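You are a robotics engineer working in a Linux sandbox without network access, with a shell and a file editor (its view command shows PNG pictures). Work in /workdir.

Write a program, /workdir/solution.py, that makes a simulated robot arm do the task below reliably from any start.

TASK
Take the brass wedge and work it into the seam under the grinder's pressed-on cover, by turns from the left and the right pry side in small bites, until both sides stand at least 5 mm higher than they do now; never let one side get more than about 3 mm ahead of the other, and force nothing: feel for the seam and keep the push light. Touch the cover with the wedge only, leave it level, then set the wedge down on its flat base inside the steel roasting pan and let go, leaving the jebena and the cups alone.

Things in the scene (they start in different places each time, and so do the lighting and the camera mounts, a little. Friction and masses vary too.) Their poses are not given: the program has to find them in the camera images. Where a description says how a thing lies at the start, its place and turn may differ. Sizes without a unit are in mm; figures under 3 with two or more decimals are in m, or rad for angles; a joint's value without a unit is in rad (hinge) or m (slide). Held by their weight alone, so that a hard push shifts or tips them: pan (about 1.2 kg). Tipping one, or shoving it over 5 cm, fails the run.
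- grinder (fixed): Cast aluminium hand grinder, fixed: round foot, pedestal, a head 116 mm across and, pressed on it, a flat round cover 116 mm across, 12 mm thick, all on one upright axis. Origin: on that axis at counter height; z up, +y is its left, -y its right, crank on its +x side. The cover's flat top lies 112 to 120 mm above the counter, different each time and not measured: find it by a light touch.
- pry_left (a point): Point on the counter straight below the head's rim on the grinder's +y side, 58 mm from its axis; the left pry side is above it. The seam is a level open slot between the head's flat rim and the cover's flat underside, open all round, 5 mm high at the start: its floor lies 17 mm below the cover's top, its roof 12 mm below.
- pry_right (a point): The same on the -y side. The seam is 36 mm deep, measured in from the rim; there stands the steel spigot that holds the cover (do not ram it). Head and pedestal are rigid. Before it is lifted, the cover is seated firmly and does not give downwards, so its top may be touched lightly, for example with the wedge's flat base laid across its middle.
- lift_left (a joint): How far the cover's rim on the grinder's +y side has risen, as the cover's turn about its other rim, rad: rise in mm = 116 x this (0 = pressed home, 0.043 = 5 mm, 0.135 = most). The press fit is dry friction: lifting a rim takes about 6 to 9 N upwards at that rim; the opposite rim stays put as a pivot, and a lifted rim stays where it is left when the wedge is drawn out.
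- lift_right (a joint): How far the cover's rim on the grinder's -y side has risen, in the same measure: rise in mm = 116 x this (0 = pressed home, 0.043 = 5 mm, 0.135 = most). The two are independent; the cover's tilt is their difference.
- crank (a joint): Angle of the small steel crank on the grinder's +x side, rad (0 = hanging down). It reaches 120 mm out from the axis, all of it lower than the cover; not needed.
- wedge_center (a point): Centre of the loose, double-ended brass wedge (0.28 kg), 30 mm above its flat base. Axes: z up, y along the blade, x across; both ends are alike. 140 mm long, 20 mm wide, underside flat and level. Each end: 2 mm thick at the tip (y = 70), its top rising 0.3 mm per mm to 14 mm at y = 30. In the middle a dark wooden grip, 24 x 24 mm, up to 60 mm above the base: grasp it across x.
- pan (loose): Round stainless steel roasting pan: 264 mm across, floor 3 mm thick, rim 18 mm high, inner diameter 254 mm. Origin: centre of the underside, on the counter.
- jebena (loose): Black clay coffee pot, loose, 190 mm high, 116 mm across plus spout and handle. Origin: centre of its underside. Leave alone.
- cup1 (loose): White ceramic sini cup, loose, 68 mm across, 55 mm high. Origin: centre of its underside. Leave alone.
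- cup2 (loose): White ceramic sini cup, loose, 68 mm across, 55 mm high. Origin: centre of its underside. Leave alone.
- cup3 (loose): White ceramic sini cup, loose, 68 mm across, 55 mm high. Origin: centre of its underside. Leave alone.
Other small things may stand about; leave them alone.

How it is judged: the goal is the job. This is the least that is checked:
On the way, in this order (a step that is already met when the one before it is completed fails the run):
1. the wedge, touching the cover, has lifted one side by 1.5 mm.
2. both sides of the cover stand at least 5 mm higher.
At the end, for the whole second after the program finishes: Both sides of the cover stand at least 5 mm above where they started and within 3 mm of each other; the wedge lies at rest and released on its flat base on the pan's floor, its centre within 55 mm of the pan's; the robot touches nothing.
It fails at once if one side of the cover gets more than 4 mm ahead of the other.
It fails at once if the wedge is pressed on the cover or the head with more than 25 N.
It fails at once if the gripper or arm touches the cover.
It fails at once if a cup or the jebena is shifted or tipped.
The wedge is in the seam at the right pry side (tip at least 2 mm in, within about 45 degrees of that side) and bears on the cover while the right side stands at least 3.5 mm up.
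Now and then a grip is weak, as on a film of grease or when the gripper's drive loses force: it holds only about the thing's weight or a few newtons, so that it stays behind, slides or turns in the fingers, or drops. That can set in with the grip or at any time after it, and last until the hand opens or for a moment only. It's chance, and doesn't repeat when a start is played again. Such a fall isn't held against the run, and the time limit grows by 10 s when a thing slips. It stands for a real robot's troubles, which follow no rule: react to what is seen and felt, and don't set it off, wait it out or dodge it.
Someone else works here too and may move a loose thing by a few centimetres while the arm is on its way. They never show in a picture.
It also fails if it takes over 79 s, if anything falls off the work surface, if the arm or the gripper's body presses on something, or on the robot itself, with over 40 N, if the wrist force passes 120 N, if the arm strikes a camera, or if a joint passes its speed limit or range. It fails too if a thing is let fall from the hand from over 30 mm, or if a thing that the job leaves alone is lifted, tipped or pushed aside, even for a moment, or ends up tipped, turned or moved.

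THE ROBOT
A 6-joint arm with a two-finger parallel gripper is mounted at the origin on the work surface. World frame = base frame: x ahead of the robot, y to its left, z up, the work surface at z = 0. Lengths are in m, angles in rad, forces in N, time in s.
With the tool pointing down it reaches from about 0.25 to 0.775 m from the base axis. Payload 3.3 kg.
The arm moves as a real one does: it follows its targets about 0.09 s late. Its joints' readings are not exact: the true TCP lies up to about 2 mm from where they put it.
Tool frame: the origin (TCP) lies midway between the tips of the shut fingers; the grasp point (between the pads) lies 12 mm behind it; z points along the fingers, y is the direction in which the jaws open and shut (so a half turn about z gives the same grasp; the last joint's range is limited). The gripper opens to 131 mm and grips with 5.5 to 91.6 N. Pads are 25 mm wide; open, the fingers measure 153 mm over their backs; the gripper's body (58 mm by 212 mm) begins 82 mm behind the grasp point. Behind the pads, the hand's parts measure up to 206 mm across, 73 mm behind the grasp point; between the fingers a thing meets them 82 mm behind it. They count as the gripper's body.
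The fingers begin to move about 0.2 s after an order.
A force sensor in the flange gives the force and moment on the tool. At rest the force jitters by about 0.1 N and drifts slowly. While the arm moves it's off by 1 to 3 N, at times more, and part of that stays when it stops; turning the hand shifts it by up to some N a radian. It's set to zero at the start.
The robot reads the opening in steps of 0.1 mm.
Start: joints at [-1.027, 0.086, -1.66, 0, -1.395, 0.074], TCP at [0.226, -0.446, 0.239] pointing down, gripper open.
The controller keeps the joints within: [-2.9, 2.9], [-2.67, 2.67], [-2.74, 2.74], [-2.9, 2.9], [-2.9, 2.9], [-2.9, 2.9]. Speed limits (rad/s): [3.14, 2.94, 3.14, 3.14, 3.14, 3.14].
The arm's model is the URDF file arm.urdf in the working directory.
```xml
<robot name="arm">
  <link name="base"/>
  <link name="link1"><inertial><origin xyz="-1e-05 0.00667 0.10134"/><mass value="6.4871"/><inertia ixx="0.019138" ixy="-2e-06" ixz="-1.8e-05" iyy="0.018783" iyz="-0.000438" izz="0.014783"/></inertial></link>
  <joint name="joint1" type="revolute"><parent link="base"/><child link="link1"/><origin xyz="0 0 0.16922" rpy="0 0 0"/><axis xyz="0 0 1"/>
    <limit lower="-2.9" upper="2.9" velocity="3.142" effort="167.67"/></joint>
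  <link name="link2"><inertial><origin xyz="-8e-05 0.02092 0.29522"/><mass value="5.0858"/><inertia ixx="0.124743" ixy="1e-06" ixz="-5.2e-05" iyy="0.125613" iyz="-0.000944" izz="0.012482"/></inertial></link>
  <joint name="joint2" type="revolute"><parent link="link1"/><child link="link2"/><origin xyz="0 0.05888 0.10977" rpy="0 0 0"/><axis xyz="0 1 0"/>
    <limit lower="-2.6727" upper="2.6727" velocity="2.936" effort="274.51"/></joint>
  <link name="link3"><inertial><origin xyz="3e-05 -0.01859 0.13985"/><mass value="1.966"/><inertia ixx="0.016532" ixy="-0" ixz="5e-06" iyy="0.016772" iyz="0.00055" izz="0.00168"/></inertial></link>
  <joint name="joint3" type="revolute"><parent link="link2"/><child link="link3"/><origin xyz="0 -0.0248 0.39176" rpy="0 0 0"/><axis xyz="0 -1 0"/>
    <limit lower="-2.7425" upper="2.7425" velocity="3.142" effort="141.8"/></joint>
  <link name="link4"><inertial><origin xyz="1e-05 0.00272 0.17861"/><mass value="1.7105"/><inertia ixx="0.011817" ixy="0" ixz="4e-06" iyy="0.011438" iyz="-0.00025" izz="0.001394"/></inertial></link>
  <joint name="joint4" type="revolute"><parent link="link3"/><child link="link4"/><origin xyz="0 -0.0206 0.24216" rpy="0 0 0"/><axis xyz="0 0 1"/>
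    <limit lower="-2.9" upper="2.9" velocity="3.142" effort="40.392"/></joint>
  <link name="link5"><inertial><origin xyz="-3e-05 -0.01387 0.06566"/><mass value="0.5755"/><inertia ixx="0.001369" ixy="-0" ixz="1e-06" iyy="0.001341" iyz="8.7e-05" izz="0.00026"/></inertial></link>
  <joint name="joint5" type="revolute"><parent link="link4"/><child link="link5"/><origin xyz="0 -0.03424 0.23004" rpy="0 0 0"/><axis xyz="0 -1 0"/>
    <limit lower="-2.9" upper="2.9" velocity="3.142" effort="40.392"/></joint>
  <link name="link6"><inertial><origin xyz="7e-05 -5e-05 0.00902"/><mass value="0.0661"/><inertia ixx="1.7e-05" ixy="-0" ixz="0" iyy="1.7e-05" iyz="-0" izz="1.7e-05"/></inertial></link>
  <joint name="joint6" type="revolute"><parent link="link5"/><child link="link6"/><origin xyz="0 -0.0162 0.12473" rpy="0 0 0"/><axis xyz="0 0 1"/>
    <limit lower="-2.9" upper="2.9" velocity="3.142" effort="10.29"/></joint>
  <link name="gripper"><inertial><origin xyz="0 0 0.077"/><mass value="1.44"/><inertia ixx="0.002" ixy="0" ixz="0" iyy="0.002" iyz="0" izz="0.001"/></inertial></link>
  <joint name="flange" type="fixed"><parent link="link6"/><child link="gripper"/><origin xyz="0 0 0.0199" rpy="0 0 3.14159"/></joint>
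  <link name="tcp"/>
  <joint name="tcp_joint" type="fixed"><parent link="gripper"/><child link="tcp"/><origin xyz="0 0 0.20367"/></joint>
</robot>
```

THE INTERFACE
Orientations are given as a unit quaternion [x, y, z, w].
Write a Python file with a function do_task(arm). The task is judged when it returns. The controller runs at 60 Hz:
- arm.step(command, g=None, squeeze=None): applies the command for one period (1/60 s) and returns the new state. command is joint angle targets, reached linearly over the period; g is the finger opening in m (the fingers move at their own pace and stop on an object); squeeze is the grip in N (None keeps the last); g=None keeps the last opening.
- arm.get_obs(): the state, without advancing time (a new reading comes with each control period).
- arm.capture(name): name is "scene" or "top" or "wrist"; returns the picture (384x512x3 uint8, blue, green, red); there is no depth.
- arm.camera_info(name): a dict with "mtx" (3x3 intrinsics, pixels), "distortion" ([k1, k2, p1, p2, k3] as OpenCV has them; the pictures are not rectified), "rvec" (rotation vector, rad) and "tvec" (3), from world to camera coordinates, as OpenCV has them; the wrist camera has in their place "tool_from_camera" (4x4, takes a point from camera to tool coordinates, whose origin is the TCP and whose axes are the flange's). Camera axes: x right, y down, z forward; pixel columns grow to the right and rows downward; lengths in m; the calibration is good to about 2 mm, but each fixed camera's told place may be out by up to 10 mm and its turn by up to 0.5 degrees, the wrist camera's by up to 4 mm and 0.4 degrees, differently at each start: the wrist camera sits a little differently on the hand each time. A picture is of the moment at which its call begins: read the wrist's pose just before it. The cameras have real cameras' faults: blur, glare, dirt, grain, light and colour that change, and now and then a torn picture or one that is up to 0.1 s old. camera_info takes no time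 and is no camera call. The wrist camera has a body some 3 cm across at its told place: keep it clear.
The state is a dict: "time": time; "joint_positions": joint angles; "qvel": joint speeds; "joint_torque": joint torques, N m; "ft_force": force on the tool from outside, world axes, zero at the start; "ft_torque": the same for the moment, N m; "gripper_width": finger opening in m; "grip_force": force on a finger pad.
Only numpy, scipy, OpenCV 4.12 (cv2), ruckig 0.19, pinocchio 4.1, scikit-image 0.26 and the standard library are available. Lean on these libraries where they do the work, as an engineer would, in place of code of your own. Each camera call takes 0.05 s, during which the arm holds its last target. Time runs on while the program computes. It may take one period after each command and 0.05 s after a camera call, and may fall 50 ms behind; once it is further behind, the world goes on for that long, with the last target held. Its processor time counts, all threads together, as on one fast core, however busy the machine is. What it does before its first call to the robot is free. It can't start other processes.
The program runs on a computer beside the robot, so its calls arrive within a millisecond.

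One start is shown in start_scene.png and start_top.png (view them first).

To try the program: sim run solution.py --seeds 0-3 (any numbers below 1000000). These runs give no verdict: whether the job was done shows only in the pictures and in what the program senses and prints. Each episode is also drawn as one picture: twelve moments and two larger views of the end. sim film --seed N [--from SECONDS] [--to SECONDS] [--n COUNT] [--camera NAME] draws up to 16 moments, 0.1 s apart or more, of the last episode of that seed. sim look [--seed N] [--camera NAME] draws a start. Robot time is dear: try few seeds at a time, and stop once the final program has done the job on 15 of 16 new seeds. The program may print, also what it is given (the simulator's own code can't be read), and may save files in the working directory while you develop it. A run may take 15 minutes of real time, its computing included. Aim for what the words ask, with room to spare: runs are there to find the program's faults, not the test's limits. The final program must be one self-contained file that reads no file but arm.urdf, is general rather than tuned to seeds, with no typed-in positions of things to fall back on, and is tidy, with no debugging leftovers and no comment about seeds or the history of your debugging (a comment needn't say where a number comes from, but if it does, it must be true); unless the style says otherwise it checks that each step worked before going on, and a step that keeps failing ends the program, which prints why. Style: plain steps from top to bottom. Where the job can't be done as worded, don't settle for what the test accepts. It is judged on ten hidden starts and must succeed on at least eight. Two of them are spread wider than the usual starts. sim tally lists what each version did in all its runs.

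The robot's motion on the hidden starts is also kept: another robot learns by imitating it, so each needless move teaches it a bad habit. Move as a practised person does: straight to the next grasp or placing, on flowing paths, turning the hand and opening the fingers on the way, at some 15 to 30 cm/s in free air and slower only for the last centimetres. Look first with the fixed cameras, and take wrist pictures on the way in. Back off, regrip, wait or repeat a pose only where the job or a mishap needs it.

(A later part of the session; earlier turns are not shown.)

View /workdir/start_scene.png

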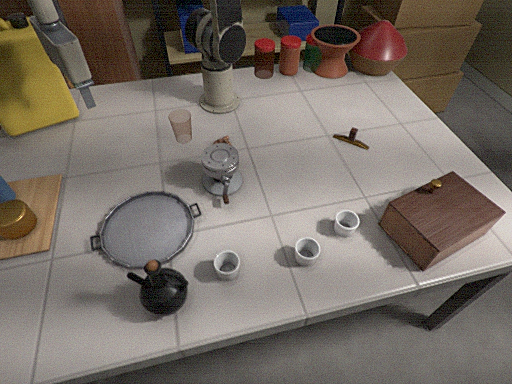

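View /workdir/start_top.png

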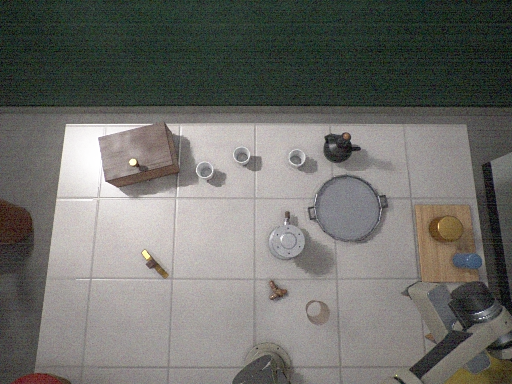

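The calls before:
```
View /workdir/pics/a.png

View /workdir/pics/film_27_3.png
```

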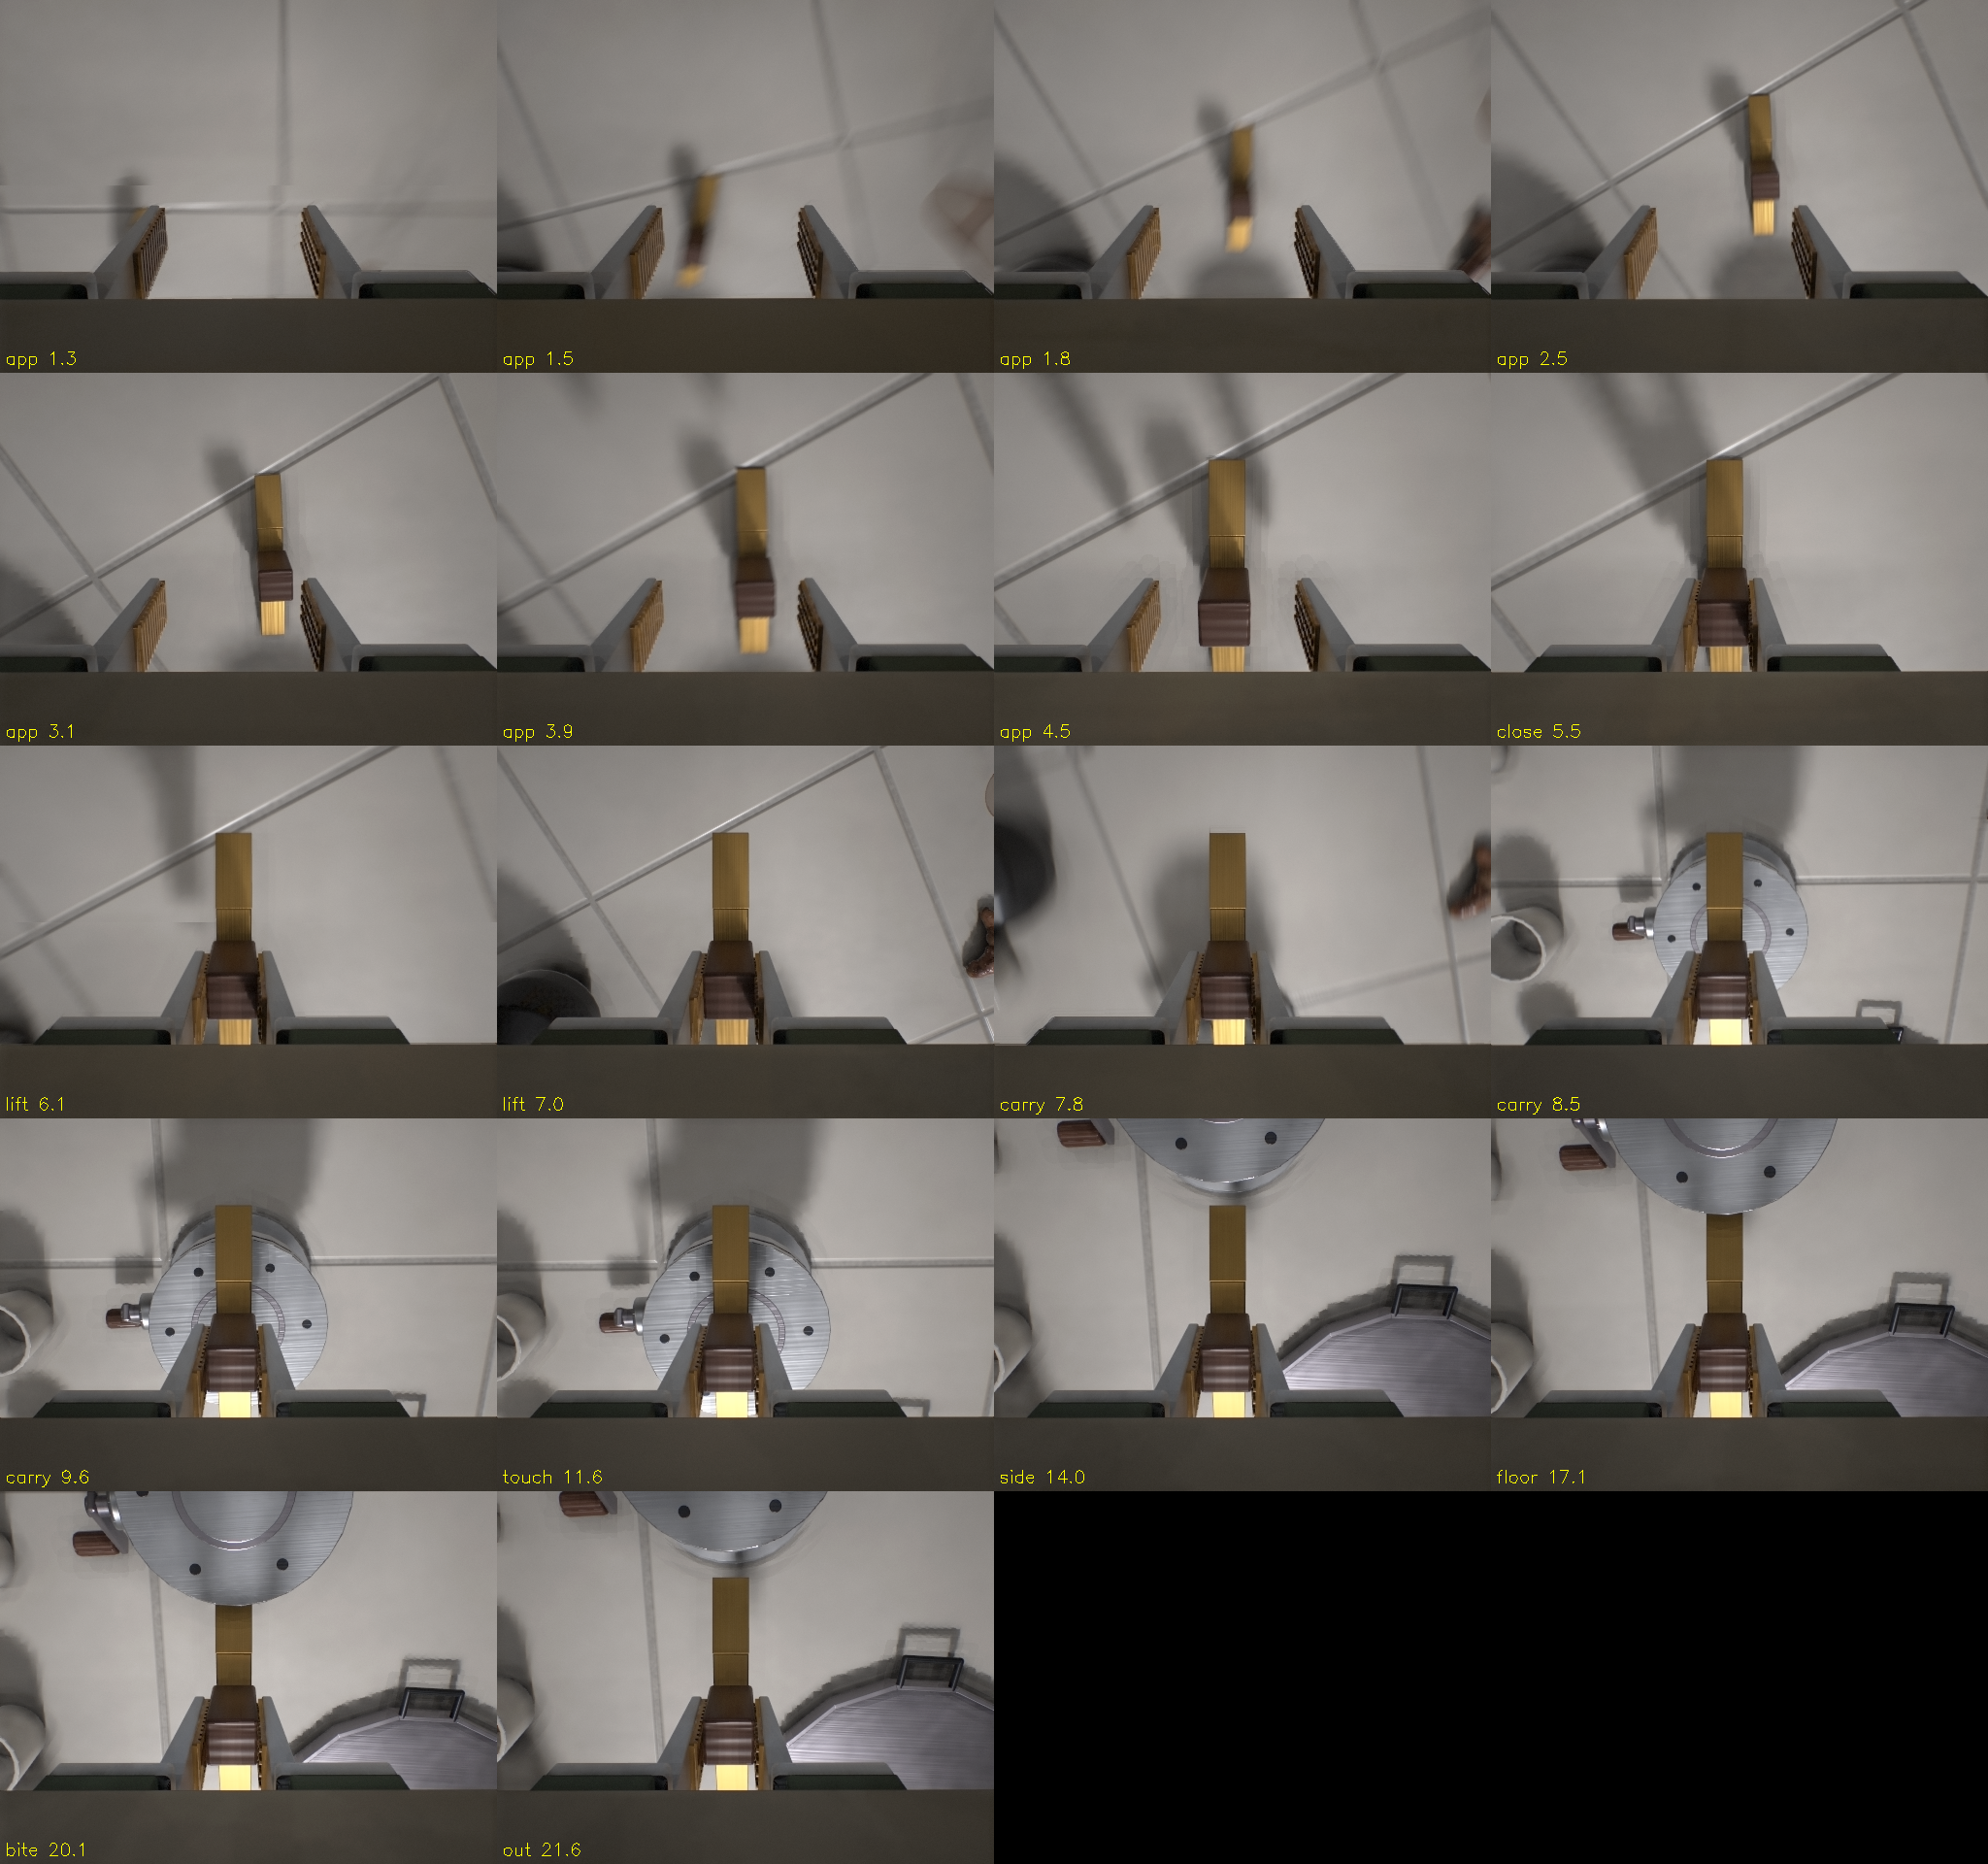

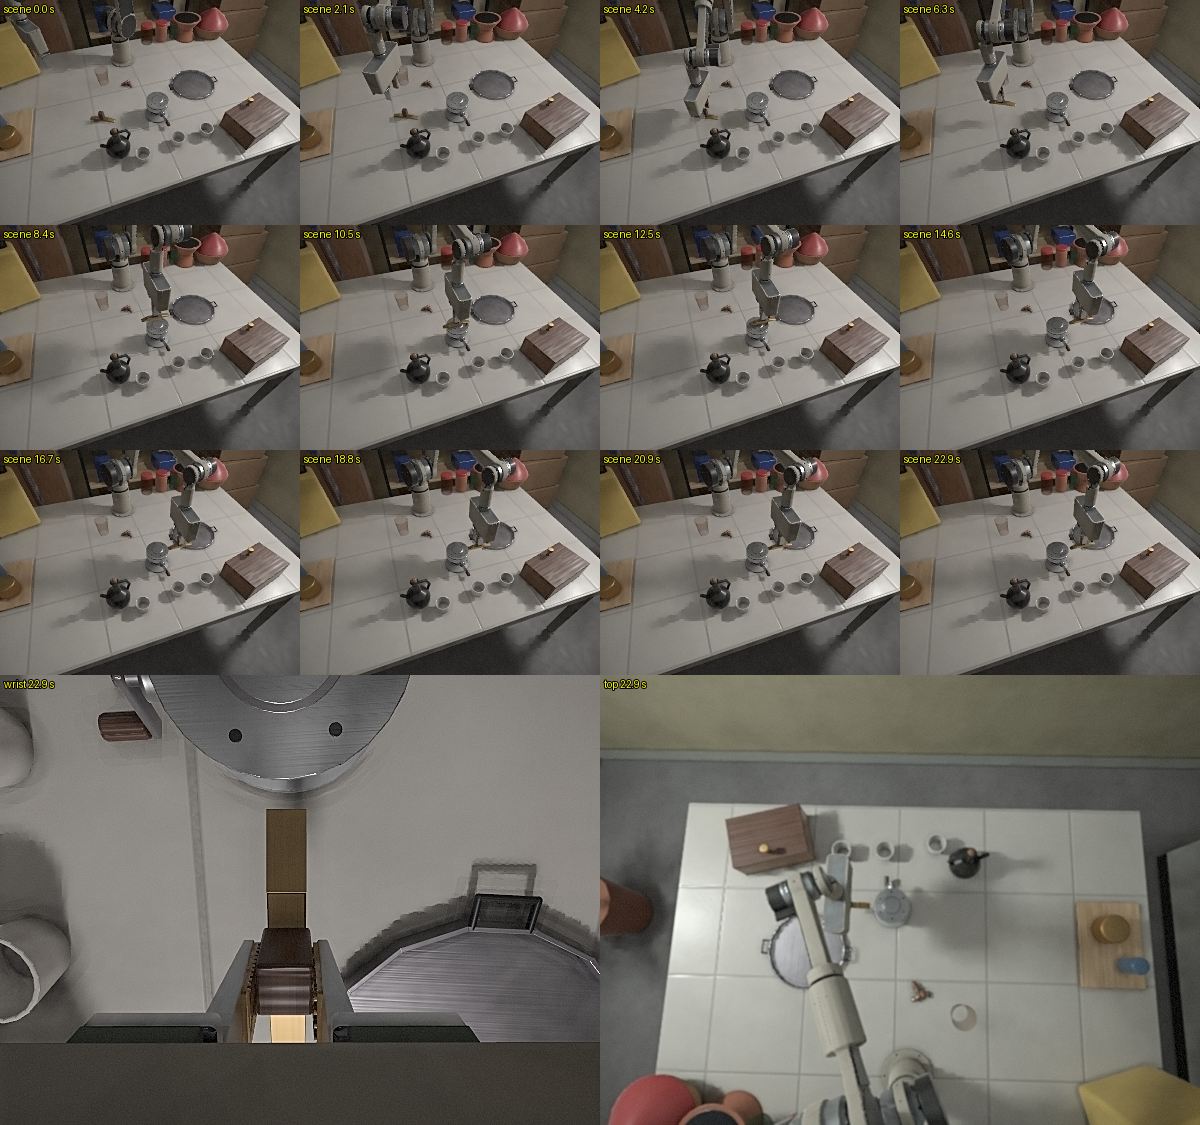

